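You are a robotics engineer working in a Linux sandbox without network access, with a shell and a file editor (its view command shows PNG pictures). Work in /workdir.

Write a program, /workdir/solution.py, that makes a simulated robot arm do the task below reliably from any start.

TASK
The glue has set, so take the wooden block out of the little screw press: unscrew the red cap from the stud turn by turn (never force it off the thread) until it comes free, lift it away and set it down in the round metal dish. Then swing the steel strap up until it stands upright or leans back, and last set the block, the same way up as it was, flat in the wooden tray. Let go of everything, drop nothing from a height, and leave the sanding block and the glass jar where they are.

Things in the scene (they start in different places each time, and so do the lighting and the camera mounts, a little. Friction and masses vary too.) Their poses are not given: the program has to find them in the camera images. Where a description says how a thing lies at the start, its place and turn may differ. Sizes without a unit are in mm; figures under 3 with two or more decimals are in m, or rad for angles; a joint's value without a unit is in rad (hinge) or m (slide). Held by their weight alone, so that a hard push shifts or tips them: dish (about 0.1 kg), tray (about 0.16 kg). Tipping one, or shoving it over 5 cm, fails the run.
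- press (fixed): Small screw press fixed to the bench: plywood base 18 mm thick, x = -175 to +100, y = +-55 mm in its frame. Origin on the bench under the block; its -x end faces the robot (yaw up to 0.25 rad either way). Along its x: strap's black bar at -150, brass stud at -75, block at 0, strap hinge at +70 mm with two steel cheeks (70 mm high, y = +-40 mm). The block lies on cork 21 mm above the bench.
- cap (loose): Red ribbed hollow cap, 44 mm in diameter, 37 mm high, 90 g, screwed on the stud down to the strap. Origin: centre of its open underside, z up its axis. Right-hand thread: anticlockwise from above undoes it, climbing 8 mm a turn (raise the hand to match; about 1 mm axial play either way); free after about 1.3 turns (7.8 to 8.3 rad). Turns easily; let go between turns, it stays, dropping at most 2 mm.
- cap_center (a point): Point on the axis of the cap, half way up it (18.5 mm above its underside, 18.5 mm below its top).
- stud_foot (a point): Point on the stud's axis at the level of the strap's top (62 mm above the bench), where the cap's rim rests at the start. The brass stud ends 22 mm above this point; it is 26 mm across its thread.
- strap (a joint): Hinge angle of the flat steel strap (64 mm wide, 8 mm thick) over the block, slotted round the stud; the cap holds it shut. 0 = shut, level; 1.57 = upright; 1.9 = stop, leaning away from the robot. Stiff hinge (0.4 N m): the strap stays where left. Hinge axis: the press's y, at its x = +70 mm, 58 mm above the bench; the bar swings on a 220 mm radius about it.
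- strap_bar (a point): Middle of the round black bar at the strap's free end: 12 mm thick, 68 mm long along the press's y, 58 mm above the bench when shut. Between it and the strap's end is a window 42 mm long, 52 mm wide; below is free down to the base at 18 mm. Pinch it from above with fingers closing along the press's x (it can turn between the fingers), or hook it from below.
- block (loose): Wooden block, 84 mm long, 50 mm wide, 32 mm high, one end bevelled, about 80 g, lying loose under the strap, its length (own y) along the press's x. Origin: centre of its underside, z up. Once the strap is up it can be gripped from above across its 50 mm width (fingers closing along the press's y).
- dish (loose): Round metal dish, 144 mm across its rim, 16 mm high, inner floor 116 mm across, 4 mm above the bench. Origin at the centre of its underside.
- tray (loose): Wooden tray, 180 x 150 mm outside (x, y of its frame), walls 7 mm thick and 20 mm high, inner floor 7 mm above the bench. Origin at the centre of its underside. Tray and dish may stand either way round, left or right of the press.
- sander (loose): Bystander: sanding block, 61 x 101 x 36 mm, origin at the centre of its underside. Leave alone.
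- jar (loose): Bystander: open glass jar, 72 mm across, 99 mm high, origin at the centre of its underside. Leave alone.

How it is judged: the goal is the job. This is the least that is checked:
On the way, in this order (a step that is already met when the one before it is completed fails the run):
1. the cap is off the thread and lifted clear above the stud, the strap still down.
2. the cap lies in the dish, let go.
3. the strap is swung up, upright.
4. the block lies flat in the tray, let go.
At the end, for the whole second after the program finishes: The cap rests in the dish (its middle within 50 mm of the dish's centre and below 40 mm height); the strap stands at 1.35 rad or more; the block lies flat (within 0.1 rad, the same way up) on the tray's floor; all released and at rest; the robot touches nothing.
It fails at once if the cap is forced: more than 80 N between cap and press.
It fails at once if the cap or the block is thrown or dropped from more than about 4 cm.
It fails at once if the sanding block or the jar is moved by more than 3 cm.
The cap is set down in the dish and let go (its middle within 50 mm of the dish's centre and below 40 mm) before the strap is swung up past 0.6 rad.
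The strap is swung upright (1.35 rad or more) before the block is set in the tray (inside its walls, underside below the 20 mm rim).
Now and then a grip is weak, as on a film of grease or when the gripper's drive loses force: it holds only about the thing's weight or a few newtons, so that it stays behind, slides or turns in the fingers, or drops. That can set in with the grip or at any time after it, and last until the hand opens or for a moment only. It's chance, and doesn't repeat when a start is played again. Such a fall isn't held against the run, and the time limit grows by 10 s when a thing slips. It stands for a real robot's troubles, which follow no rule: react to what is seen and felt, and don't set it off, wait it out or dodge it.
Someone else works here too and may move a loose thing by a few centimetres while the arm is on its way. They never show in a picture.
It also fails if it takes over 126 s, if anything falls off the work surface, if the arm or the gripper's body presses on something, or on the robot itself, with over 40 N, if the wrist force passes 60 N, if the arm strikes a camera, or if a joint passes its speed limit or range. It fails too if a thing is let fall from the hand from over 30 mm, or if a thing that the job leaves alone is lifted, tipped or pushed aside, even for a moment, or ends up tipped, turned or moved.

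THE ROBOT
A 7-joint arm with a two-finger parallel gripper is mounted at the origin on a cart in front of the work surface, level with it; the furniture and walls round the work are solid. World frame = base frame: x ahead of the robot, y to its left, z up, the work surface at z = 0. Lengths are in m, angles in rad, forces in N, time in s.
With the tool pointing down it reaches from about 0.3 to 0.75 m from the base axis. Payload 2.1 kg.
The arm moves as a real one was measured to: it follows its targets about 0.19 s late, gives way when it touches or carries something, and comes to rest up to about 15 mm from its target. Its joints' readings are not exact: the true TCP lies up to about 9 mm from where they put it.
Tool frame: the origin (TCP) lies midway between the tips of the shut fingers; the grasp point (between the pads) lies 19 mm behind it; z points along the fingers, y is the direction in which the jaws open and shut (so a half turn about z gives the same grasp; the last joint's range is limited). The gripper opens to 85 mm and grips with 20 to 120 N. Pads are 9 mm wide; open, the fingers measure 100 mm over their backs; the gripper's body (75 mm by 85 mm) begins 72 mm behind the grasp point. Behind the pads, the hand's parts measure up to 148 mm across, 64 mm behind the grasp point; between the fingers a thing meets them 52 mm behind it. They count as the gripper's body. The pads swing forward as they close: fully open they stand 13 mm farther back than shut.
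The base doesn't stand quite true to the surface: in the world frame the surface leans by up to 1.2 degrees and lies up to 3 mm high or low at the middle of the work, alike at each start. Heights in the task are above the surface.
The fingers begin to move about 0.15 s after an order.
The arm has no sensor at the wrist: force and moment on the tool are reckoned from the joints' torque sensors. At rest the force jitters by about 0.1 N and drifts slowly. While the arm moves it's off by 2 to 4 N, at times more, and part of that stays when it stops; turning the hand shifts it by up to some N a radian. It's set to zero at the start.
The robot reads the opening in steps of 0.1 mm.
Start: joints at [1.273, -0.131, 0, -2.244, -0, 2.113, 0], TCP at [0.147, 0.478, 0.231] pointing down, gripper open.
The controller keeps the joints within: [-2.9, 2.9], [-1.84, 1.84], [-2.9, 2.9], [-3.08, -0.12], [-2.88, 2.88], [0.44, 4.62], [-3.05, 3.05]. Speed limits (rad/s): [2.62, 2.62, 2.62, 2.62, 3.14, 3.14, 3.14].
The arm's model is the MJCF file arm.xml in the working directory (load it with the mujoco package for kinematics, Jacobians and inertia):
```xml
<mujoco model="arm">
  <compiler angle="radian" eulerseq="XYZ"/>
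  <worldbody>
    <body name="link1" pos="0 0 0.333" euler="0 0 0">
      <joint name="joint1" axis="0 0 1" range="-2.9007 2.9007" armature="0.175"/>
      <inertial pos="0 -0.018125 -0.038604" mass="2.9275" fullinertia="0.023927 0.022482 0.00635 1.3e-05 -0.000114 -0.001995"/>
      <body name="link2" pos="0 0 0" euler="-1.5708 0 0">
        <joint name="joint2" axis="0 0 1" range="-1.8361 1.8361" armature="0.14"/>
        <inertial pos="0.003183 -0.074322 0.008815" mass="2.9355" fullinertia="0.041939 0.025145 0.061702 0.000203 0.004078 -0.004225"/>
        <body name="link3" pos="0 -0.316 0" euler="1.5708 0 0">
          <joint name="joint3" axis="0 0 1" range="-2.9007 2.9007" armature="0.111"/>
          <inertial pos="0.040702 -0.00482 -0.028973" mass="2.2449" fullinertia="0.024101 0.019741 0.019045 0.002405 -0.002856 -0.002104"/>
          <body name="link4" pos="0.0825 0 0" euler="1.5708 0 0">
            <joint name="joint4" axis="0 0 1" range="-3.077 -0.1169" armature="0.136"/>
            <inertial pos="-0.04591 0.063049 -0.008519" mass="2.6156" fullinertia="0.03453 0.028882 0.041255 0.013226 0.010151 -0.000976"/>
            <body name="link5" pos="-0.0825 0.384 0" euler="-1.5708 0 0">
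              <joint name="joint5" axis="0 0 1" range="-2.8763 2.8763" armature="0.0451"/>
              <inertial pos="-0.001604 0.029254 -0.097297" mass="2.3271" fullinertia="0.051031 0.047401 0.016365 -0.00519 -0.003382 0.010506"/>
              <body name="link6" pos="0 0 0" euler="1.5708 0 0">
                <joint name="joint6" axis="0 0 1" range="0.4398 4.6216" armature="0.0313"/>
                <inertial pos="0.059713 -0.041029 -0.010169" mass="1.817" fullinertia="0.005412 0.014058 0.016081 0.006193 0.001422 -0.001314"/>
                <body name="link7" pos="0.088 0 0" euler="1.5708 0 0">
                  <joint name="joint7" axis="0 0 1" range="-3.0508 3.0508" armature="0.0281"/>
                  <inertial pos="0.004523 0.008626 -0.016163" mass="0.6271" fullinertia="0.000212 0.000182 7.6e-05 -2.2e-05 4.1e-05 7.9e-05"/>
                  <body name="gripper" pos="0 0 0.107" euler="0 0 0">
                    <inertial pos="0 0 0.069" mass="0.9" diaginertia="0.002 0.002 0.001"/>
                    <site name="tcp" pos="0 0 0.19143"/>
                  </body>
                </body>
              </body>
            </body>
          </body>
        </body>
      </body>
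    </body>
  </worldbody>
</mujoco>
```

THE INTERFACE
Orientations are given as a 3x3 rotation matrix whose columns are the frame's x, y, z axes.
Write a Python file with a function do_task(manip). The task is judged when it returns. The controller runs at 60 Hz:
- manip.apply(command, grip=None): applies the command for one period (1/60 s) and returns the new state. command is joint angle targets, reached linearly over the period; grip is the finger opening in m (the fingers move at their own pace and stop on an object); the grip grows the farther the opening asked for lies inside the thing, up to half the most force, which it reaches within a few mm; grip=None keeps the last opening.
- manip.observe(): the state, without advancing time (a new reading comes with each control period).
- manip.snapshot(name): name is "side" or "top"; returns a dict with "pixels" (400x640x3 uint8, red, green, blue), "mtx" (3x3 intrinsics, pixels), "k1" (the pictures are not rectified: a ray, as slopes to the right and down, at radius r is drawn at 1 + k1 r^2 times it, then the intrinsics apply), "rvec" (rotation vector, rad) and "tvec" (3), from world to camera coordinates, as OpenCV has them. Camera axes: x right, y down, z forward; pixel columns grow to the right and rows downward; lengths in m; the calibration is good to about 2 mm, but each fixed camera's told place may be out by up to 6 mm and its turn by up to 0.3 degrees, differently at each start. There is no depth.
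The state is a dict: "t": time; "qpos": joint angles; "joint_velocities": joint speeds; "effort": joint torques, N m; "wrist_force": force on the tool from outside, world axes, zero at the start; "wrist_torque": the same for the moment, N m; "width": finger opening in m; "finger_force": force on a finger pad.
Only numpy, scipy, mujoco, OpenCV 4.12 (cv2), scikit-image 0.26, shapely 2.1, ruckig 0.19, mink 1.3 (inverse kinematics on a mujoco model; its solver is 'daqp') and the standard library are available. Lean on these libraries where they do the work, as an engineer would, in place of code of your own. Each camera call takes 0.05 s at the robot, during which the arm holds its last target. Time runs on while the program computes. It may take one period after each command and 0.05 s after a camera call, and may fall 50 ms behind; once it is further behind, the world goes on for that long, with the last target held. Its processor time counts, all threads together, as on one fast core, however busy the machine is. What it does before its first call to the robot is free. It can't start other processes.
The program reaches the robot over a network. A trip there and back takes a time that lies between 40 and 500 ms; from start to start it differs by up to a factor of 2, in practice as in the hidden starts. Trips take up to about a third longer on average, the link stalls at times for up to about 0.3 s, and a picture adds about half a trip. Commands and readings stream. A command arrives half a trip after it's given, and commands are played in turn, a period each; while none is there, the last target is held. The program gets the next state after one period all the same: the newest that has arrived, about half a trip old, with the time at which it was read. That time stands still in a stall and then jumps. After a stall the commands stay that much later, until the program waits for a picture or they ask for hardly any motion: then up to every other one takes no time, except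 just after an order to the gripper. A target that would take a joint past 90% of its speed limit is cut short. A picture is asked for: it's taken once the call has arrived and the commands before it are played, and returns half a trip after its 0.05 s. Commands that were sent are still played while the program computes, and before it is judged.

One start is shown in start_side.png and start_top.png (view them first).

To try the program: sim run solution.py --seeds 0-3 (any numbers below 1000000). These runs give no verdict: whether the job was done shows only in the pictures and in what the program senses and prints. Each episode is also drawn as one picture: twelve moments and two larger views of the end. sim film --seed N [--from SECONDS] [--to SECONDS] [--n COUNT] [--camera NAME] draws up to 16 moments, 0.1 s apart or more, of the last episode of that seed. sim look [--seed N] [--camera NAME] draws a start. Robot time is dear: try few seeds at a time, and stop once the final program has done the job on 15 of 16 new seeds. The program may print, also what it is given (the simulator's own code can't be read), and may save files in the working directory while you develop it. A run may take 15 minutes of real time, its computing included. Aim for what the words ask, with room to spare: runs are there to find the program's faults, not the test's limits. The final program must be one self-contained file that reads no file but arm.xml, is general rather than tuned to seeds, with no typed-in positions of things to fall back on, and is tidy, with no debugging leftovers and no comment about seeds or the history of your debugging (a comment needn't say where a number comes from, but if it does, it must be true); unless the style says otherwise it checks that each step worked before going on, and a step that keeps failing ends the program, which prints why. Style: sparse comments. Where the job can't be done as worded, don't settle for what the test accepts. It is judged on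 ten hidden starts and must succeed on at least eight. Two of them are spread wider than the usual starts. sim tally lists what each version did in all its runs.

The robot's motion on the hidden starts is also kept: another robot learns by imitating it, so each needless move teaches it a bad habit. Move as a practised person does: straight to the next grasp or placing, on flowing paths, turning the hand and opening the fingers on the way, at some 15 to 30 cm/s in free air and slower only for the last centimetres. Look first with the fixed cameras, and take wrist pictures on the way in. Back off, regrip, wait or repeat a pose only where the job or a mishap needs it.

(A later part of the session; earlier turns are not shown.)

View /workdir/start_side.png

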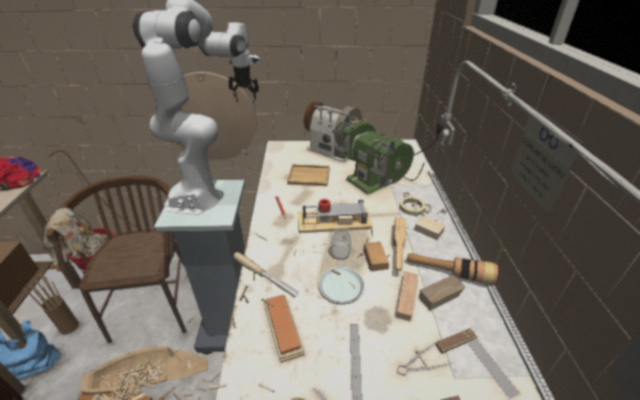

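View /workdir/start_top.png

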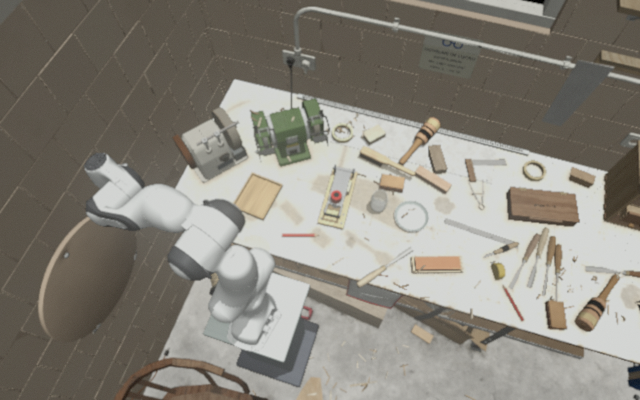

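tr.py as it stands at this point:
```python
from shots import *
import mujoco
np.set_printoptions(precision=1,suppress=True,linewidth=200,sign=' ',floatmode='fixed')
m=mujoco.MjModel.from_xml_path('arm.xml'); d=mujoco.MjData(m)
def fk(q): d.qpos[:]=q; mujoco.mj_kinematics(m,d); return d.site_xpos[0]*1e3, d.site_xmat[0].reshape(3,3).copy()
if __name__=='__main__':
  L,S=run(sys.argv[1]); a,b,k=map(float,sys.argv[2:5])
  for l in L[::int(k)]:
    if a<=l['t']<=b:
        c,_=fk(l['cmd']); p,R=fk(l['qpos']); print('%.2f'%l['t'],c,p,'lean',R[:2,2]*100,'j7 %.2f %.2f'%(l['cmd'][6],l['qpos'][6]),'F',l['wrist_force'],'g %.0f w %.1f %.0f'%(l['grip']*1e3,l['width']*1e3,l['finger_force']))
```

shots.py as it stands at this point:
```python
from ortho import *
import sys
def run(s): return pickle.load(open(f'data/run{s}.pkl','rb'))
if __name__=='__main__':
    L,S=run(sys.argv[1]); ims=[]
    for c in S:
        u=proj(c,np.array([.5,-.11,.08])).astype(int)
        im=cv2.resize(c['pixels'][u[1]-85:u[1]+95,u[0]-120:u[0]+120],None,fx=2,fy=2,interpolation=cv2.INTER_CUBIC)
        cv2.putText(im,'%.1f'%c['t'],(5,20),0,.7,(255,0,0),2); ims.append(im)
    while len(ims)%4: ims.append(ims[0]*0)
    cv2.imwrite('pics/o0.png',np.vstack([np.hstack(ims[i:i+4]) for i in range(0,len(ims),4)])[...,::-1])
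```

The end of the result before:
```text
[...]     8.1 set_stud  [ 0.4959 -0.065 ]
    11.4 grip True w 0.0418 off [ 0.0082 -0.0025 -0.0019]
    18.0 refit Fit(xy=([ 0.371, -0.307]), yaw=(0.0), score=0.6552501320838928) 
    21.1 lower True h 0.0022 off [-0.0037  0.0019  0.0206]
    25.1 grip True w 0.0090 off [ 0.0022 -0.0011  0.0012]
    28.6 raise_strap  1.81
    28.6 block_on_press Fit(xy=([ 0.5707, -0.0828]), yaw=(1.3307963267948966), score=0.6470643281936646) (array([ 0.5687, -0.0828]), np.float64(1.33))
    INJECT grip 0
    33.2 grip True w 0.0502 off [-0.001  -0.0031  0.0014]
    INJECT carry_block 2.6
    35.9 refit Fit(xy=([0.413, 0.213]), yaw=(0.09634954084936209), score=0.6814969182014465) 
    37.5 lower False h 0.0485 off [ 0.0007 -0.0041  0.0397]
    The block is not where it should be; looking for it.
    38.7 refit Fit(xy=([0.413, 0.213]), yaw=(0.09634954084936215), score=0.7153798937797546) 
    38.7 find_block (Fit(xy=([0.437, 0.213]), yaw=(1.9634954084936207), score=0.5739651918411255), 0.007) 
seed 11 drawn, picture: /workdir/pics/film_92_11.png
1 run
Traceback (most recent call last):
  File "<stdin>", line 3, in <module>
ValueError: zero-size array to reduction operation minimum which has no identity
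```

```bash
cd /workdir; python3 tr.py 11 14.8 22.6 10; python3 - <<'E'
from shots import *
for s in [*range(100,108),10,11]:
    L,S=run(s); print(s,[(round(l['t'],2),round(l['finger_force']),round(l['width']*1e3,1)) for k,l in enumerate(L[10:-30],10) if l['finger_force']<25 and max(x['finger_force'] for x in L[k-10:k])>30 and max(x['finger_force'] for x in L[k:k+30])>30])
E
python3 tr.py 10 13.5 15 8; python3 tr.py 11 32 34.5 10
```

```text
14.94 [496.1 -66.9  88.9] [500.2 -66.1  82.4] lean [ 0.9 -0.1] j7 -2.87 -1.94 F [ 0.5 -0.1  1.6] g 26 w 43.2 13
15.09 [496.1 -66.9  93.6] [500.4 -66.2  82.7] lean [ 1.0 -0.1] j7 -2.90 -2.24 F [ 1.3  0.4  1.0] g 26 w 43.2 13
15.11 [496.1 -66.9 103.3] [500.4 -66.2  82.8] lean [ 1.0 -0.1] j7 -2.90 -2.27 F [ 1.2 -0.3  1.5] g 26 w 43.2 13
15.36 [496.1 -66.9 108.8] [500.5 -66.2  83.3] lean [ 1.0 -0.1] j7 -2.90 -2.69 F [ 2.1  0.7  1.7] g 26 w 43.2 13
15.61 [496.1 -66.9 108.9] [500.3 -66.2  83.7] lean [ 0.9 -0.1] j7 -2.90 -2.86 F [ 2.6  1.3 -0.2] g 26 w 43.2 12
15.78 [496.1 -66.9 108.9] [499.7 -66.1  86.7] lean [ 0.4 -0.0] j7 -2.90 -2.88 F [ 3.2  0.6 -0.8] g 26 w 43.2 12
15.94 [496.1 -66.9 108.9] [500.4 -66.2  95.3] lean [ 0.4 -0.0] j7 -2.90 -2.89 F [ 3.0  1.0 -0.2] g 26 w 43.2 12
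16.07 [496.1 -66.9 114.4] [501.0 -66.2 101.2] lean [ 0.7 -0.1] j7 -2.90 -2.89 F [ 2.6  1.0 -0.2] g 26 w 43.2 13
16.23 [496.1 -66.9 131.2] [501.1 -66.3 103.2] lean [ 0.8 -0.1] j7 -2.90 -2.89 F [ 2.9  0.9 -0.5] g 26 w 43.2 13
16.35 [494.1 -70.6 143.3] [501.0 -66.2 103.1] lean [ 0.8 -0.1] j7 -2.90 -2.89 F [ 3.0  1.0 -0.6] g 26 w 43.2 13
16.60 [484.1 -89.1 144.1] [500.3 -66.2 103.9] lean [ 0.5 -0.0] j7 -2.90 -2.89 F [ 2.9  1.0 -1.5] g 26 w 43.2 13
16.76 [ 467.5 -119.7  143.5] [500.0 -66.1 112.9] lean [-0.0  0.0] j7 -2.89 -2.89 F [ 2.5  1.0 -1.5] g 26 w 43.2 13
16.93 [ 450.2 -151.8  142.9] [500.9 -67.0 130.7] lean [ 0.2  0.0] j7 -2.88 -2.89 F [ 2.9  2.0 -0.1] g 26 w 43.2 13
17.06 [ 432.9 -183.8  142.3] [498.9 -74.0 138.7] lean [ 0.6 -0.0] j7 -2.88 -2.89 F [ 2.5  2.1  0.0] g 26 w 43.2 13
17.26 [ 415.6 -215.9  141.7] [ 485.9 -106.3  139.6] lean [ 0.2 -0.0] j7 -2.87 -2.89 F [ 1.9  0.8 -1.5] g 26 w 43.2 13
17.43 [ 398.3 -248.0  141.1] [ 466.7 -141.9  137.1] lean [-0.6  0.3] j7 -2.87 -2.89 F [ 2.9  0.3 -1.3] g 26 w 43.2 13
17.58 [ 381.5 -279.0  140.5] [ 448.3 -173.7  136.6] lean [-1.0  0.5] j7 -2.86 -2.89 F [ 4.0  0.7 -0.6] g 26 w 43.2 13
17.63 [ 370.6 -299.2  140.1] [ 442.7 -183.4  136.6] lean [-1.0  0.5] j7 -2.86 -2.89 F [ 4.0  0.4 -1.3] g 26 w 43.2 13
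17.93 [ 368.0 -304.0  140.0] [ 409.3 -240.3  137.1] lean [-1.0  0.7] j7 -2.86 -2.89 F [ 2.7  0.1 -0.2] g 26 w 43.2 13
18.79 [ 368.0 -304.0  138.4] [ 365.3 -302.9  137.1] lean [-0.9  0.9] j7 -2.86 -2.88 F [ 2.3  0.3 -0.6] g 26 w 43.2 13
18.97 [ 368.4 -304.4  123.4] [ 365.6 -302.7  137.1] lean [-0.9  0.9] j7 -2.86 -2.88 F [ 2.1  0.4 -0.6] g 26 w 43.2 13
19.12 [ 369.0 -305.0   98.9] [ 365.6 -302.7  137.1] lean [-0.9  0.9] j7 -2.86 -2.88 F [ 2.1  0.3 -0.5] g 26 w 43.2 13
19.23 [ 369.6 -305.6   74.1] [ 365.6 -302.7  137.1] lean [-0.9  0.9] j7 -2.86 -2.88 F [ 2.1  0.3 -0.6] g 26 w 43.2 13
19.37 [ 370.2 -306.2   49.2] [ 365.5 -302.7  135.2] lean [-1.0  0.9] j7 -2.86 -2.88 F [ 1.8  0.4  0.3] g 26 w 43.2 13
19.63 [ 370.8 -306.8   26.6] [ 367.1 -304.2  105.8] lean [-0.6  0.6] j7 -2.86 -2.88 F [ 2.3 -0.2 -0.2] g 26 w 43.2 13
19.79 [ 371.0 -307.0   17.8] [ 366.9 -304.2   79.6] lean [-0.9  0.7] j7 -2.86 -2.88 F [ 1.8 -0.9 -0.2] g 26 w 43.2 13
19.95 [ 371.0 -307.0   13.3] [ 367.2 -304.6   55.2] lean [-1.1  0.8] j7 -2.86 -2.88 F [ 2.4 -1.3 -0.9] g 26 w 43.2 13
20.12 [ 371.0 -307.0    8.7] [ 367.2 -304.8   33.3] lean [-1.2  0.8] j7 -2.86 -2.88 F [ 2.4 -0.6 -1.2] g 26 w 43.2 13
20.29 [ 371.0 -307.0    4.0] [ 365.8 -303.8   18.3] lean [-1.6  1.1] j7 -2.86 -2.88 F [ 2.1  0.6 -1.7] g 26 w 43.2 13
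20.45 [ 371.0 -307.0   -0.6] [ 365.5 -303.6   13.6] lean [-1.7  1.1] j7 -2.86 -2.88 F [ 1.9 -0.2 -1.7] g 26 w 43.2 13
20.64 [ 371.0 -307.0   -5.3] [ 365.9 -303.9   10.7] lean [-1.5  1.0] j7 -2.86 -2.88 F [ 1.5 -0.1 -0.8] g 26 w 43.2 13
20.78 [ 371.0 -307.0   -9.9] [ 366.5 -304.4    8.9] lean [-1.3  0.8] j7 -2.86 -2.88 F [ 1.1 -0.1  1.2] g 26 w 43.2 13
20.92 [ 371.0 -307.0  -14.6] [ 366.8 -304.7    6.7] lean [-1.1  0.7] j7 -2.86 -2.88 F [ 0.9 -0.2  1.4] g 26 w 43.2 14
21.14 [ 370.0 -306.5  -11.8] [ 368.3 -305.9    3.3] lean [-0.7  0.3] j7 -2.86 -2.88 F [ 0.1  1.4  8.8] g 65 w 43.2 20
21.30 [ 367.3 -305.1    3.2] [ 369.9 -307.3    3.2] lean [-0.3 -0.1] j7 -2.86 -2.88 F [ 0.8  0.9  8.0] g 65 w 43.5 13
21.42 [ 367.3 -305.1    3.3] [ 370.8 -308.0    3.2] lean [-0.0 -0.3] j7 -2.86 -2.88 F [ 0.7  0.8  9.4] g 65 w 43.5 13
21.53 [ 367.3 -305.1   10.0] [ 371.8 -308.9    3.1] lean [ 0.3 -0.5] j7 -2.86 -2.88 F [  0.5   0.8  11.4] g 65 w 43.5 13
21.76 [ 367.3 -305.1   34.3] [ 370.8 -308.0    1.2] lean [ 0.0 -0.3] j7 -2.86 -2.88 F [ 0.9  1.0  0.4] g 65 w 64.0 0
21.93 [ 367.3 -305.1   72.7] [ 370.7 -307.9    1.1] lean [ 0.0 -0.3] j7 -2.86 -2.88 F [ 1.1  0.8  0.3] g 65 w 65.0 0
22.12 [ 367.8 -302.8  108.2] [ 370.9 -308.1    1.4] lean [ 0.1 -0.3] j7 -2.85 -2.88 F [ 1.0  0.7  0.1] g 65 w 65.0 0
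22.29 [ 371.4 -285.9  127.2] [ 371.0 -308.1   10.1] lean [-0.0 -0.2] j7 -2.76 -2.88 F [ 1.5  1.2 -1.5] g 65 w 65.0 0
22.47 [ 379.0 -250.6  130.9] [ 371.8 -308.5   40.3] lean [-0.5  0.3] j7 -2.58 -2.88 F [ 2.9  0.6 -0.4] g 65 w 65.0 0
100 []
101 []
102 []
103 []
104 []
105 []
106 []
107 []
10 []
11 []
13.71 [ 534.5 -142.9   83.6] [ 537.1 -142.4   81.8] lean [ 0.7 -0.5] j7 0.64 1.99 F [ 1.7  0.8  3.9] g 44 w 41.1 62
13.84 [ 534.5 -142.9   83.9] [ 536.8 -141.9   82.0] lean [ 0.5 -0.5] j7 0.38 1.73 F [ 0.4 -0.7  7.3] g 44 w 41.1 62
13.97 [ 534.5 -142.9   84.3] [ 536.6 -141.9   82.2] lean [ 0.5 -0.4] j7 0.11 1.48 F [ 4.5 -1.6  0.3] g 44 w 44.2 0
14.04 [ 534.5 -142.9   84.6] [ 536.6 -141.9   82.2] lean [ 0.5 -0.4] j7 -0.15 1.33 F [ 3.9 -0.4  0.4] g 44 w 44.2 0
14.18 [ 534.5 -142.9   84.9] [ 536.6 -141.9   82.2] lean [ 0.5 -0.4] j7 -0.42 1.07 F [ 3.3  0.6 -0.1] g 26 w 44.2 0
14.37 [ 534.5 -142.9   85.3] [ 536.6 -142.0   82.2] lean [ 0.5 -0.5] j7 -0.68 0.69 F [ 1.8  1.7 -0.1] g 26 w 44.2 0
14.50 [ 534.5 -142.9   85.6] [ 536.6 -142.2   82.2] lean [ 0.5 -0.5] j7 -0.95 0.42 F [ 1.7  0.6  0.3] g 26 w 44.2 1
14.57 [ 534.5 -142.9   85.9] [ 536.6 -142.4   82.3] lean [ 0.5 -0.5] j7 -1.21 0.29 F [ 1.7  1.4  1.3] g 26 w 44.2 1
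14.77 [ 534.5 -142.9   86.3] [ 537.0 -142.6   82.6] lean [ 0.6 -0.5] j7 -1.48 -0.11 F [-0.3  2.4  1.9] g 26 w 44.2 1
14.92 [ 534.5 -142.9   86.6] [ 537.2 -142.7   83.5] lean [ 0.6 -0.5] j7 -1.74 -0.41 F [-0.8  2.7  2.3] g 26 w 41.4 61
32.09 [570.7 -82.8  36.9] [569.6 -86.0  43.7] lean [-1.5 -1.0] j7 -1.47 -1.47 F [ 1.1 -0.9  0.5] g 50 w 74.0 0
32.31 [570.7 -82.8  36.9] [569.0 -85.8  38.0] lean [-1.7 -0.9] j7 -1.47 -1.47 F [ 0.7 -1.2  0.5] g 50 w 65.5 0
32.48 [570.7 -82.8  36.9] [569.7 -85.9  38.2] lean [-1.5 -1.0] j7 -1.47 -1.47 F [ 0.6 -1.1  1.7] g 50 w 50.2 2
32.65 [570.7 -82.8  36.9] [569.7 -85.9  38.3] lean [-1.5 -1.0] j7 -1.47 -1.47 F [ 0.5 -1.0  1.9] g 50 w 50.2 2
32.81 [570.7 -82.8  36.9] [569.7 -85.9  38.2] lean [-1.5 -1.0] j7 -1.47 -1.47 F [ 0.4 -1.0  1.9] g 50 w 50.2 2
32.98 [570.7 -82.8  36.9] [569.7 -85.9  38.2] lean [-1.5 -1.0] j7 -1.47 -1.47 F [ 0.4 -1.0  1.9] g 50 w 50.2 2
33.11 [570.7 -82.8  36.9] [569.7 -85.9  38.3] lean [-1.5 -1.0] j7 -1.47 -1.47 F [ 0.4 -1.0  1.9] g 32 w 50.2 2
33.29 [570.7 -82.8  37.5] [569.7 -85.9  38.2] lean [-1.5 -1.0] j7 -1.47 -1.47 F [ 0.4 -1.0  1.9] g 32 w 50.2 2
33.47 [570.7 -82.8  48.1] [569.7 -85.9  38.2] lean [-1.5 -1.0] j7 -1.47 -1.47 F [ 0.4 -1.0  1.9] g 32 w 50.2 2
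33.65 [570.7 -82.7  66.3] [570.6 -86.1  39.8] lean [-1.2 -1.0] j7 -1.47 -1.47 F [ 0.8 -1.1  0.4] g 32 w 47.2 63
33.83 [572.4 -76.0  75.6] [570.2 -86.0  39.1] lean [-1.3 -1.0] j7 -1.46 -1.47 F [ 0.5 -1.1 -0.4] g 32 w 47.2 63
33.94 [577.5 -55.2  76.3] [570.3 -86.0  39.3] lean [-1.3 -1.0] j7 -1.43 -1.47 F [ 0.3 -1.2 -0.9] g 32 w 47.2 63
34.11 [581.4 -33.9  76.7] [573.5 -86.5  46.0] lean [-0.2 -1.1] j7 -1.39 -1.47 F [-0.1 -1.7 -0.7] g 32 w 47.2 63
34.33 [573.6 -16.0  76.9] [577.0 -84.8  65.4] lean [ 0.9 -1.3] j7 -1.38 -1.47 F [-0.5 -1.1 -0.5] g 32 w 47.2 63
34.44 [ 554.7   10.2   77.1] [579.1 -76.0  71.4] lean [ 1.2 -1.2] j7 -1.39 -1.46 F [-0.9 -1.5 -0.2] g 32 w 47.2 63
```

```bash
cd /workdir; python3 - <<'E'
from shots import *
import glob
for f in sorted(glob.glob('data/run*.pkl')):
    L,S=pickle.load(open(f,'rb')); g=np.array([l['grip']<.035 for l in L]); F=np.array([l['finger_force'] for l in L]); e=np.flatnonzero(np.diff(g.astype(int)))
    print(f[8:-4],[tuple(np.percentile(F[a+70:b],[0,50,100]).astype(int).tolist()) for a,b in zip(e[::2],e[1::2]) if b>a+72])
E
python3 tr.py 101 5.3 9 12; python3 tr.py 11 11 15 15;  python3 tr.py 11 22.5 40 10 | cut -c1-6,28-200
```

```text
0 [(60, 60, 60), (60, 60, 61), (58, 58, 62), (63, 63, 63)]
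1 [(60, 60, 61), (60, 60, 61), (58, 58, 62), (64, 64, 64)]
10 [(58, 58, 59), (62, 62, 62), (60, 60, 61), (58, 58, 62), (63, 63, 63), (63, 63, 64)]
100 [(57, 58, 61), (45, 60, 62), (58, 58, 62), (63, 63, 63)]
101 [(14, 15, 15), (62, 62, 63), (58, 58, 61), (63, 63, 63)]
102 [(60, 60, 60), (62, 62, 63), (58, 58, 62), (31, 33, 35)]
103 [(56, 56, 58), (61, 61, 61), (58, 58, 61), (24, 25, 25)]
104 [(56, 57, 58), (60, 60, 61), (58, 58, 61), (63, 63, 63)]
105 [(60, 60, 60), (60, 60, 61), (58, 58, 62), (62, 62, 63)]
106 [(31, 35, 61), (62, 62, 63), (58, 58, 61), (62, 62, 63)]
107 [(60, 60, 60), (60, 60, 61), (58, 58, 61), (63, 63, 63)]
109 [(60, 60, 61), (60, 61, 61), (60, 60, 60), (58, 58, 62), (62, 62, 62), (66, 66, 66)]
11 [(58, 58, 60), (12, 13, 14), (58, 58, 62), (62, 62, 62)]
120 [(60, 60, 61), (61, 61, 62), (60, 60, 65), (58, 58, 61), (14, 32, 67), (63, 63, 64)]
2 [(60, 60, 61), (60, 60, 61), (58, 58, 61), (63, 64, 64)]
20 [(60, 60, 61), (61, 61, 62), (60, 60, 65), (58, 58, 61), (14, 32, 67), (63, 63, 64)]
3 [(59, 60, 60), (63, 63, 64), (58, 58, 62), (62, 62, 63)]
31 [(56, 57, 59), (50, 61, 61), (58, 58, 61), (62, 62, 63)]
4 [(57, 57, 57), (59, 60, 61), (60, 62, 62), (58, 58, 62), (63, 63, 63)]
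5 [(60, 60, 62), (62, 62, 62), (60, 60, 61), (58, 58, 61), (63, 63, 63)]
52 [(60, 60, 60), (60, 60, 61), (58, 58, 62), (62, 62, 63)]
6 [(3, 3, 3), (61, 62, 62), (60, 61, 61), (0, 60, 63), (63, 63, 63)]
7 [(49, 50, 52), (61, 62, 62), (0, 61, 61), (58, 58, 61), (63, 63, 63), (62, 62, 63)]
8 [(49, 50, 53), (61, 63, 64), (0, 60, 63), (60, 62, 63), (63, 63, 63)]
9 [(60, 60, 61), (60, 61, 61), (60, 60, 60), (58, 58, 62), (62, 62, 62), (66, 66, 66)]
5.39 [ 498.0 -114.9   76.8] [ 495.3 -115.5   75.8] lean [-2.1  0.3] j7 2.90 2.88 F [-1.2 -7.2  1.2] g 26 w 69.1 0
5.60 [ 498.0 -114.9   76.8] [ 496.8 -111.9   77.3] lean [-1.7  0.6] j7 2.90 2.89 F [-0.2 -6.7  0.7] g 26 w 41.1 60
5.78 [ 498.0 -113.6   76.8] [ 495.9 -111.8   77.3] lean [-1.9  0.6] j7 2.90 2.89 F [-8.5 -8.1  4.7] g 26 w 40.8 51
5.98 [ 497.9 -111.2   76.8] [ 494.3 -112.1   76.3] lean [-2.2  0.7] j7 2.88 2.89 F [-3.1 -6.4  0.8] g 26 w 42.1 15
6.18 [ 497.9 -111.2   77.1] [ 494.3 -112.2   76.3] lean [-2.2  0.7] j7 2.70 2.89 F [-3.2 -6.3  0.7] g 26 w 42.1 15
6.40 [ 497.9 -111.2   77.5] [ 494.3 -112.1   76.3] lean [-2.2  0.7] j7 2.35 2.88 F [-3.1 -7.2  0.9] g 26 w 42.1 15
6.60 [ 497.9 -111.2   78.0] [ 494.4 -111.9   76.3] lean [-2.2  0.7] j7 1.95 2.77 F [-3.5 -8.4  1.9] g 26 w 42.1 15
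6.80 [ 497.9 -111.2   78.5] [ 494.2 -112.9   76.3] lean [-2.1  0.7] j7 1.55 2.47 F [-1.5 -9.7  0.6] g 26 w 42.1 15
6.97 [ 497.9 -111.2   79.1] [ 495.4 -114.5   76.7] lean [-1.7  0.5] j7 1.15 2.14 F [  0.8 -10.8  -0.0] g 26 w 42.1 15
7.20 [ 497.9 -111.2   79.6] [ 497.5 -115.6   77.5] lean [-0.9  0.3] j7 0.76 1.70 F [  2.6 -10.6  -0.9] g 26 w 42.1 16
7.40 [ 497.9 -111.2   80.1] [ 499.4 -116.0   78.4] lean [-0.5  0.2] j7 0.36 1.30 F [ 5.0 -8.2 -1.2] g 26 w 42.1 15
7.59 [ 497.9 -111.2   80.5] [ 501.2 -115.7   79.3] lean [-0.1  0.1] j7 -0.01 0.92 F [ 5.9 -6.4 -1.1] g 26 w 42.1 15
7.76 [ 497.9 -111.2   80.8] [ 502.4 -114.9   79.9] lean [ 0.1  0.1] j7 -0.20 0.59 F [ 7.9 -4.2 -0.3] g 26 w 42.1 15
8.00 [ 497.9 -111.2   80.8] [ 503.7 -113.4   80.6] lean [ 0.3  0.1] j7 -0.23 0.13 F [ 7.4 -1.3  0.3] g 26 w 42.1 16
8.16 [ 502.2 -112.6   80.7] [ 504.1 -112.4   80.7] lean [ 0.4  0.1] j7 -0.24 -0.08 F [ 6.1 -0.8  1.9] g 75 w 42.2 15
8.40 [ 503.9 -113.1   80.7] [ 504.3 -111.9   80.9] lean [ 0.4  0.1] j7 -0.24 -0.20 F [ 6.4 -0.2  1.0] g 75 w 42.2 15
8.57 [ 503.8 -113.2   80.7] [ 504.4 -111.9   80.9] lean [ 0.4  0.1] j7 -0.20 -0.22 F [ 4.8 -0.8  0.5] g 75 w 61.8 0
8.78 [ 503.1 -113.5   80.7] [ 504.4 -111.9   80.9] lean [ 0.4  0.1] j7 0.02 -0.22 F [ 4.6 -0.9  0.2] g 75 w 74.9 0
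8.84 [ 501.9 -114.1   80.7] [ 504.4 -111.9   80.9] lean [ 0.4  0.1] j7 0.39 -0.22 F [ 4.7 -0.7  0.2] g 75 w 74.9 0
11.03 [491.9 -64.0  81.5] [499.4 -67.4  78.3] lean [ 0.5 -0.1] j7 2.90 2.85 F [ 3.1  0.8  0.6] g 26 w 74.9 0
11.28 [491.9 -64.0  81.5] [499.4 -67.4  78.3] lean [ 0.5 -0.1] j7 2.90 2.88 F [ 3.3  0.8  0.4] g 26 w 55.3 0
11.48 [492.2 -64.2  81.5] [499.8 -66.4  79.5] lean [ 0.7 -0.1] j7 2.90 2.88 F [ 3.1  0.5 -0.7] g 26 w 41.8 63
11.75 [496.1 -66.9  81.5] [499.2 -66.3  79.1] lean [ 0.6 -0.1] j7 2.88 2.88 F [ 3.6  1.0 -0.3] g 26 w 43.2 13
12.02 [496.1 -66.9  81.8] [499.2 -66.3  79.1] lean [ 0.6 -0.1] j7 2.67 2.88 F [ 3.7  1.0 -0.3] g 26 w 43.2 13
12.28 [496.1 -66.9  82.4] [499.2 -66.3  79.1] lean [ 0.6 -0.1] j7 2.20 2.88 F [ 3.7  1.3 -0.4] g 26 w 43.2 13
12.53 [496.1 -66.9  83.0] [499.2 -66.3  79.1] lean [ 0.6 -0.1] j7 1.70 2.66 F [ 2.8  2.7  0.7] g 26 w 43.2 13
12.73 [496.1 -66.9  83.7] [499.2 -66.3  79.1] lean [ 0.6 -0.1] j7 1.21 2.35 F [ 2.4  3.8  0.5] g 26 w 43.2 13
13.02 [496.1 -66.9  84.3] [499.2 -66.3  79.1] lean [ 0.6 -0.1] j7 0.71 1.81 F [ 0.8  5.1  1.3] g 26 w 43.2 13
13.26 [496.1 -66.9  84.9] [499.3 -66.3  79.1] lean [ 0.6 -0.1] j7 0.21 1.33 F [-1.5  3.9  1.3] g 26 w 43.2 13
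13.52 [496.1 -66.9  85.6] [499.5 -66.3  79.5] lean [ 0.7 -0.1] j7 -0.29 0.86 F [-1.4  3.2  1.2] g 26 w 43.2 13
13.75 [496.1 -66.9  86.2] [500.0 -66.4  80.0] lean [ 0.8 -0.1] j7 -0.78 0.43 F [-2.0  2.0 -0.3] g 26 w 43.2 13
14.01 [496.1 -66.9  86.8] [500.5 -66.5  80.5] lean [ 0.9 -0.1] j7 -1.28 -0.08 F [-2.1  2.8  0.3] g 26 w 43.2 13
14.27 [496.1 -66.9  87.5] [500.5 -66.2  81.0] lean [ 0.9 -0.1] j7 -1.78 -0.60 F [-2.1  2.8  1.7] g 26 w 43.2 13
14.46 [496.1 -66.9  88.1] [500.1 -66.1  81.3] lean [ 0.8 -0.1] j7 -2.28 -0.98 F [-2.6  0.3  1.7] g 26 w 43.2 13
14.74 [496.1 -66.9  88.7] [500.0 -66.1  81.9] lean [ 0.8 -0.1] j7 -2.72 -1.54 F [-0.3  0.1  2.2] g 26 w 43.2 13
22.63 ] [ 373.7 -309.6   82.7] lean [-0.3  0.2] j7 -2.33 -2.87 F [ 2.3 -0.6  0.6] g 65 w 65.0 0
22.78 ] [ 374.9 -304.7  114.3] lean [ 0.3 -0.2] j7 -2.08 -2.83 F [ 1.9 -0.9  1.5] g 65 w 65.0 0
22.94 ] [ 382.2 -284.2  129.8] lean [ 0.7 -0.4] j7 -1.83 -2.71 F [ 1.5 -2.7  1.8] g 42 w 65.0 0
23.14  395.0 -231.4  128.5] lean [-0.2  0.1] j7 -1.60 -2.46 F [ 2.4 -1.5 -0.1] g 42 w 65.0 0
23.28  403.7 -188.9  127.2] lean [-0.8  0.3] j7 -1.47 -2.24 F [ 1.0 -0.9 -0.8] g 42 w 65.0 0
23.43  412.3 -146.5  128.2] lean [-0.8  0.2] j7 -1.44 -2.02 F [ 1.5 -0.4  0.4] g 42 w 52.9 0
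23.63 422.7 -93.4 130.4] lean [-0.4 -0.0] j7 -1.44 -1.73 F [ 0.8  1.0  0.2] g 42 w 42.0 0
23.74 426.8 -70.3 131.2] lean [-0.3 -0.1] j7 -1.44 -1.60 F [ 0.4  0.8  0.3] g 42 w 42.0 0
23.97 426.4 -47.6 127.1] lean [-0.8 -0.0] j7 -1.44 -1.48 F [ 0.3 -0.1  0.6] g 42 w 42.0 0
24.03 425.7 -46.9 122.3] lean [-0.5 -0.1] j7 -1.44 -1.47 F [-0.0 -0.5  1.3] g 42 w 42.0 0
24.25 423.4 -47.6  93.3] lean [-0.1 -0.0] j7 -1.44 -1.46 F [ 0.3 -0.0  0.8] g 0 w 42.0 0
24.45 422.2 -47.6  62.7] lean [-0.5  0.1] j7 -1.44 -1.46 F [-0.9 -0.3  1.0] g 0 w 42.0 0
24.63 420.7 -47.3  44.3] lean [-1.3  0.2] j7 -1.44 -1.46 F [-0.7 -0.8 -0.1] g 0 w 42.0 0
24.79 419.8 -47.2  40.5] lean [-1.6  0.2] j7 -1.44 -1.46 F [-1.0 -0.9  0.2] g 0 w 36.0 0
24.93 422.7 -47.7  41.4] lean [-0.8  0.1] j7 -1.44 -1.46 F [ 3.2 -2.9 -2.3] g 0 w 16.1 2
25.13 425.2 -48.3  42.4] lean [-0.2  0.1] j7 -1.44 -1.46 F [-0.6 -0.7 -0.4] g 0 w 9.0 62
25.28 425.1 -48.3  42.3] lean [-0.2  0.1] j7 -1.44 -1.46 F [-0.6 -0.9 -0.3] g 0 w 9.0 62
25.39 425.2 -48.3  42.4] lean [-0.2  0.1] j7 -1.44 -1.46 F [-0.6 -0.9 -0.3] g 0 w 9.0 62
25.63 425.2 -48.3  42.4] lean [-0.2  0.1] j7 -1.44 -1.46 F [-0.6 -0.9 -0.2] g 0 w 9.0 62
25.78 425.2 -48.3  42.4] lean [-0.2  0.1] j7 -1.44 -1.46 F [-0.4 -0.9 -1.0] g 0 w 9.0 62
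25.93 425.3 -48.3  43.6] lean [-0.1  0.1] j7 -1.44 -1.46 F [ 0.1 -1.7 -3.8] g 0 w 9.0 62
26.14 425.7 -49.2  62.3] lean [-1.4  0.2] j7 -1.45 -1.46 F [-1.6 -2.4 -4.9] g 0 w 9.0 62
26.27 428.1 -50.5  82.8] lean [-2.0  0.3] j7 -1.45 -1.46 F [-2.0 -3.9 -6.4] g 0 w 9.0 61
26.38 431.9 -52.0 100.7] lean [-1.9  0.3] j7 -1.45 -1.46 F [-2.1 -4.5 -6.0] g 0 w 9.0 60
26.64 446.7 -56.8 142.2] lean [-0.5  0.2] j7 -1.46 -1.46 F [-2.9 -4.2 -5.3] g 0 w 9.0 59
26.75 454.8 -59.2 158.2] lean [ 0.2  0.1] j7 -1.46 -1.46 F [-3.2 -3.7 -5.0] g 0 w 9.0 58
26.97 475.3 -65.0 188.7] lean [ 2.2 -0.4] j7 -1.46 -1.46 F [-1.9 -4.3 -6.5] g 0 w 8.8 58
27.03 483.3 -67.0 198.1] lean [ 3.4 -0.6] j7 -1.47 -1.46 F [-2.8 -4.0 -5.8] g 0 w 8.8 58
27.29 514.9 -75.3 227.6] lean [ 6.5 -1.5] j7 -1.47 -1.46 F [-4.5 -3.6 -2.7] g 0 w 8.7 58
27.46 ] [538.0 -81.3 243.2] lean [ 8.5 -2.0] j7 -1.47 -1.46 F [-5.0 -3.2 -3.3] g 0 w 8.7 58
27.63 ] [565.4 -88.1 256.8] lean [11.2 -2.7] j7 -1.47 -1.46 F [-7.6 -5.0  0.3] g 0 w 8.7 59
27.80 ] [592.0 -94.6 265.8] lean [13.7 -3.3] j7 -1.47 -1.46 F [-7.1 -3.5  2.7] g 0 w 8.6 59
27.93 ] [609.0 -98.7 269.7] lean [15.2 -3.7] j7 -1.47 -1.46 F [-6.8 -3.0  2.3] g 0 w 8.6 59
28.09 ] [ 633.0 -104.5  272.6] lean [16.9 -4.2] j7 -1.47 -1.46 F [-6.7 -2.2  4.8] g 0 w 8.6 59
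28.31 ] [ 667.5 -112.7  272.0] lean [20.6 -5.1] j7 -1.47 -1.47 F [-5.6 -2.4  6.6] g 0 w 8.4 59
28.42 ] [ 680.9 -115.8  270.2] lean [22.1 -5.5] j7 -1.47 -1.47 F [-5.9 -2.1  7.4] g 0 w 8.4 59
28.62 ] [ 693.3 -118.6  267.2] lean [23.2 -5.7] j7 -1.47 -1.47 F [-6.1 -1.7  6.0] g 42 w 8.4 59
29.32 ] [ 702.4 -116.7  260.5] lean [24.6 -5.7] j7 -1.47 -1.47 F [-2.6  0.2  1.0] g 42 w 42.0 0
29.47 ] [ 703.1 -116.7  259.4] lean [24.5 -5.7] j7 -1.47 -1.47 F [-2.5  0.1  1.3] g 42 w 42.0 0
29.61 ] [ 703.6 -116.8  260.2] lean [24.7 -5.7] j7 -1.47 -1.47 F [-2.7 -0.1  1.3] g 42 w 42.0 0
29.81 ] [ 704.8 -117.0  262.1] lean [25.0 -5.8] j7 -1.47 -1.47 F [-2.3 -0.0  1.1] g 42 w 42.0 0
29.98 ] [ 707.9 -117.5  267.3] lean [25.9 -5.9] j7 -1.47 -1.47 F [-2.3 -0.1  0.6] g 42 w 42.0 0
30.12  709.1 -117.5  278.4] lean [26.6 -6.1] j7 -1.47 -1.47 F [-2.8  0.1 -0.6] g 42 w 42.0 0
30.31  703.0 -115.9  297.7] lean [26.4 -6.0] j7 -1.47 -1.47 F [-2.1 -0.6  1.2] g 42 w 42.0 0
30.48  688.8 -112.8  297.4] lean [23.2 -5.5] j7 -1.47 -1.47 F [-0.5 -0.1  2.5] g 74 w 42.0 0
30.60  671.4 -109.0  282.4] lean [18.9 -4.8] j7 -1.47 -1.47 F [ 0.2  0.1  1.9] g 74 w 42.0 0
30.82  631.4 -100.8  256.6] lean [10.5 -3.5] j7 -1.47 -1.47 F [-0.4 -0.4  2.0] g 74 w 42.0 0
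30.98 598.9 -93.2 223.1] lean [ 3.2 -2.3] j7 -1.47 -1.47 F [ 0.7 -1.1  1.2] g 74 w 43.5 0
31.10 581.6 -89.5 199.8] lean [-0.4 -1.6] j7 -1.47 -1.47 F [ 0.0 -0.1  0.7] g 74 w 61.7 0
31.32 572.1 -87.5 155.9] lean [-0.7 -1.4] j7 -1.47 -1.47 F [-0.5 -0.5  1.1] g 74 w 74.0 0
31.44 570.2 -86.9 124.3] lean [-0.7 -1.3] j7 -1.47 -1.47 F [-0.4 -0.2 -0.0] g 74 w 74.0 0
31.59 568.5 -86.3  91.2] lean [-1.3 -1.1] j7 -1.47 -1.47 F [ 0.5 -0.4 -0.6] g 74 w 74.0 0
31.81 569.1 -86.1  65.4] lean [-1.6 -1.0] j7 -1.47 -1.47 F [ 1.7 -0.9  0.5] g 50 w 74.0 0
31.95 569.9 -86.1  54.2] lean [-1.4 -1.0] j7 -1.47 -1.47 F [ 1.0 -0.9  1.3] g 50 w 74.0 0
32.09 569.6 -86.0  43.7] lean [-1.5 -1.0] j7 -1.47 -1.47 F [ 1.1 -0.9  0.5] g 50 w 74.0 0
32.31 569.0 -85.8  38.0] lean [-1.7 -0.9] j7 -1.47 -1.47 F [ 0.7 -1.2  0.5] g 50 w 65.5 0
32.48 569.7 -85.9  38.2] lean [-1.5 -1.0] j7 -1.47 -1.47 F [ 0.6 -1.1  1.7] g 50 w 50.2 2
32.65 569.7 -85.9  38.3] lean [-1.5 -1.0] j7 -1.47 -1.47 F [ 0.5 -1.0  1.9] g 50 w 50.2 2
32.81 569.7 -85.9  38.2] lean [-1.5 -1.0] j7 -1.47 -1.47 F [ 0.4 -1.0  1.9] g 50 w 50.2 2
32.98 569.7 -85.9  38.2] lean [-1.5 -1.0] j7 -1.47 -1.47 F [ 0.4 -1.0  1.9] g 50 w 50.2 2
33.11 569.7 -85.9  38.3] lean [-1.5 -1.0] j7 -1.47 -1.47 F [ 0.4 -1.0  1.9] g 32 w 50.2 2
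33.29 569.7 -85.9  38.2] lean [-1.5 -1.0] j7 -1.47 -1.47 F [ 0.4 -1.0  1.9] g 32 w 50.2 2
33.47 569.7 -85.9  38.2] lean [-1.5 -1.0] j7 -1.47 -1.47 F [ 0.4 -1.0  1.9] g 32 w 50.2 2
33.65 570.6 -86.1  39.8] lean [-1.2 -1.0] j7 -1.47 -1.47 F [ 0.8 -1.1  0.4] g 32 w 47.2 63
33.83 570.2 -86.0  39.1] lean [-1.3 -1.0] j7 -1.46 -1.47 F [ 0.5 -1.1 -0.4] g 32 w 47.2 63
33.94 570.3 -86.0  39.3] lean [-1.3 -1.0] j7 -1.43 -1.47 F [ 0.3 -1.2 -0.9] g 32 w 47.2 63
34.11 573.5 -86.5  46.0] lean [-0.2 -1.1] j7 -1.39 -1.47 F [-0.1 -1.7 -0.7] g 32 w 47.2 63
34.33 577.0 -84.8  65.4] lean [ 0.9 -1.3] j7 -1.38 -1.47 F [-0.5 -1.1 -0.5] g 32 w 47.2 63
34.44 ] [579.1 -76.0  71.4] lean [ 1.2 -1.2] j7 -1.39 -1.46 F [-0.9 -1.5 -0.2] g 32 w 47.2 63
34.62 ] [583.0 -49.6  73.1] lean [ 1.4 -1.1] j7 -1.38 -1.42 F [ 0.1 -0.1 -1.5] g 32 w 47.2 63
34.73 ] [583.9 -35.2  73.0] lean [ 1.4 -1.0] j7 -1.38 -1.40 F [ 0.1  0.5 -1.2] g 32 w 47.2 63
34.98 ] [573.1  -3.0  69.6] lean [-0.1 -0.9] j7 -1.37 -1.39 F [ 1.2 -1.1  0.3] g 32 w 47.2 63
35.13 ] [ 555.1   21.0   68.7] lean [-1.6 -1.0] j7 -1.35 -1.39 F [ 0.0  1.8 -0.8] g 32 w 47.2 63
35.23 ] [ 546.4   31.9   70.1] lean [-2.0 -1.0] j7 -1.33 -1.39 F [ 0.9 -0.0 -0.3] g 32 w 47.2 63
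35.46 ] [ 524.2   61.0   71.3] lean [-2.2 -1.2] j7 -1.31 -1.39 F [ 1.2 -1.2 -1.3] g 32 w 47.2 63
35.61 ] [ 504.7   89.3   71.1] lean [-2.2 -1.3] j7 -1.30 -1.38 F [ 0.7  0.9 -1.1] g 32 w 47.2 63
35.82 ] [ 476.5  128.5   71.6] lean [-2.2 -1.5] j7 -1.29 -1.36 F [ 0.9 -0.4 -0.4] g 56 w 47.2 63
36.61 ] [ 414.1  209.1   75.7] lean [-1.5 -1.8] j7 -1.29 -1.30 F [ 0.8 -0.4 -0.0] g 56 w 56.0 0
36.81 ] [ 414.7  209.0   76.5] lean [-1.3 -1.7] j7 -1.29 -1.30 F [ 0.9 -0.4 -0.1] g 56 w 56.0 0
36.98 ] [ 414.7  209.0   76.5] lean [-1.3 -1.7] j7 -1.29 -1.30 F [ 0.8 -0.4 -0.2] g 32 w 56.0 0
37.02 ] [ 414.7  209.0   76.5] lean [-1.3 -1.7] j7 -1.29 -1.30 F [ 0.9 -0.3 -0.2] g 32 w 56.0 0
37.32 ] [ 414.5  209.0   73.4] lean [-0.6 -1.3] j7 -1.29 -1.30 F [ 0.8 -0.4  1.1] g 32 w 56.0 0
37.41 ] [ 414.2  208.9   67.2] lean [-0.2 -1.0] j7 -1.29 -1.30 F [ 1.2  0.1  0.8] g 32 w 50.1 0
37.65 ] [ 417.0  210.5   47.9] lean [ 0.7 -0.4] j7 -1.29 -1.30 F [ 2.3  0.4  4.5] g 74 w 32.0 1
37.79 ] [ 417.6  210.8   47.6] lean [ 0.9 -0.3] j7 -1.29 -1.30 F [-1.6 -1.5 13.6] g 74 w 32.0 6
37.92 ] [ 418.2  211.2   47.5] lean [ 1.1 -0.2] j7 -1.29 -1.30 F [-2.0 -1.7 15.8] g 74 w 32.0 8
38.14 ] [ 420.2  212.2   47.3] lean [ 1.8  0.1] j7 -1.29 -1.30 F [-2.8 -1.8 18.6] g 74 w 32.0 9
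38.25 ] [ 419.8  212.1   45.9] lean [ 1.6  0.0] j7 -1.29 -1.30 F [-1.6 -0.4 12.2] g 75 w 45.4 6
38.49 ] [ 417.5  210.9   41.7] lean [ 0.8 -0.4] j7 -1.29 -1.30 F [ 0.6  0.3  0.0] g 75 w 74.0 0
38.64 ] [ 418.3  211.0   55.0] lean [ 0.1 -0.8] j7 -1.29 -1.30 F [ 1.2 -0.5 -1.4] g 75 w 74.0 0
```

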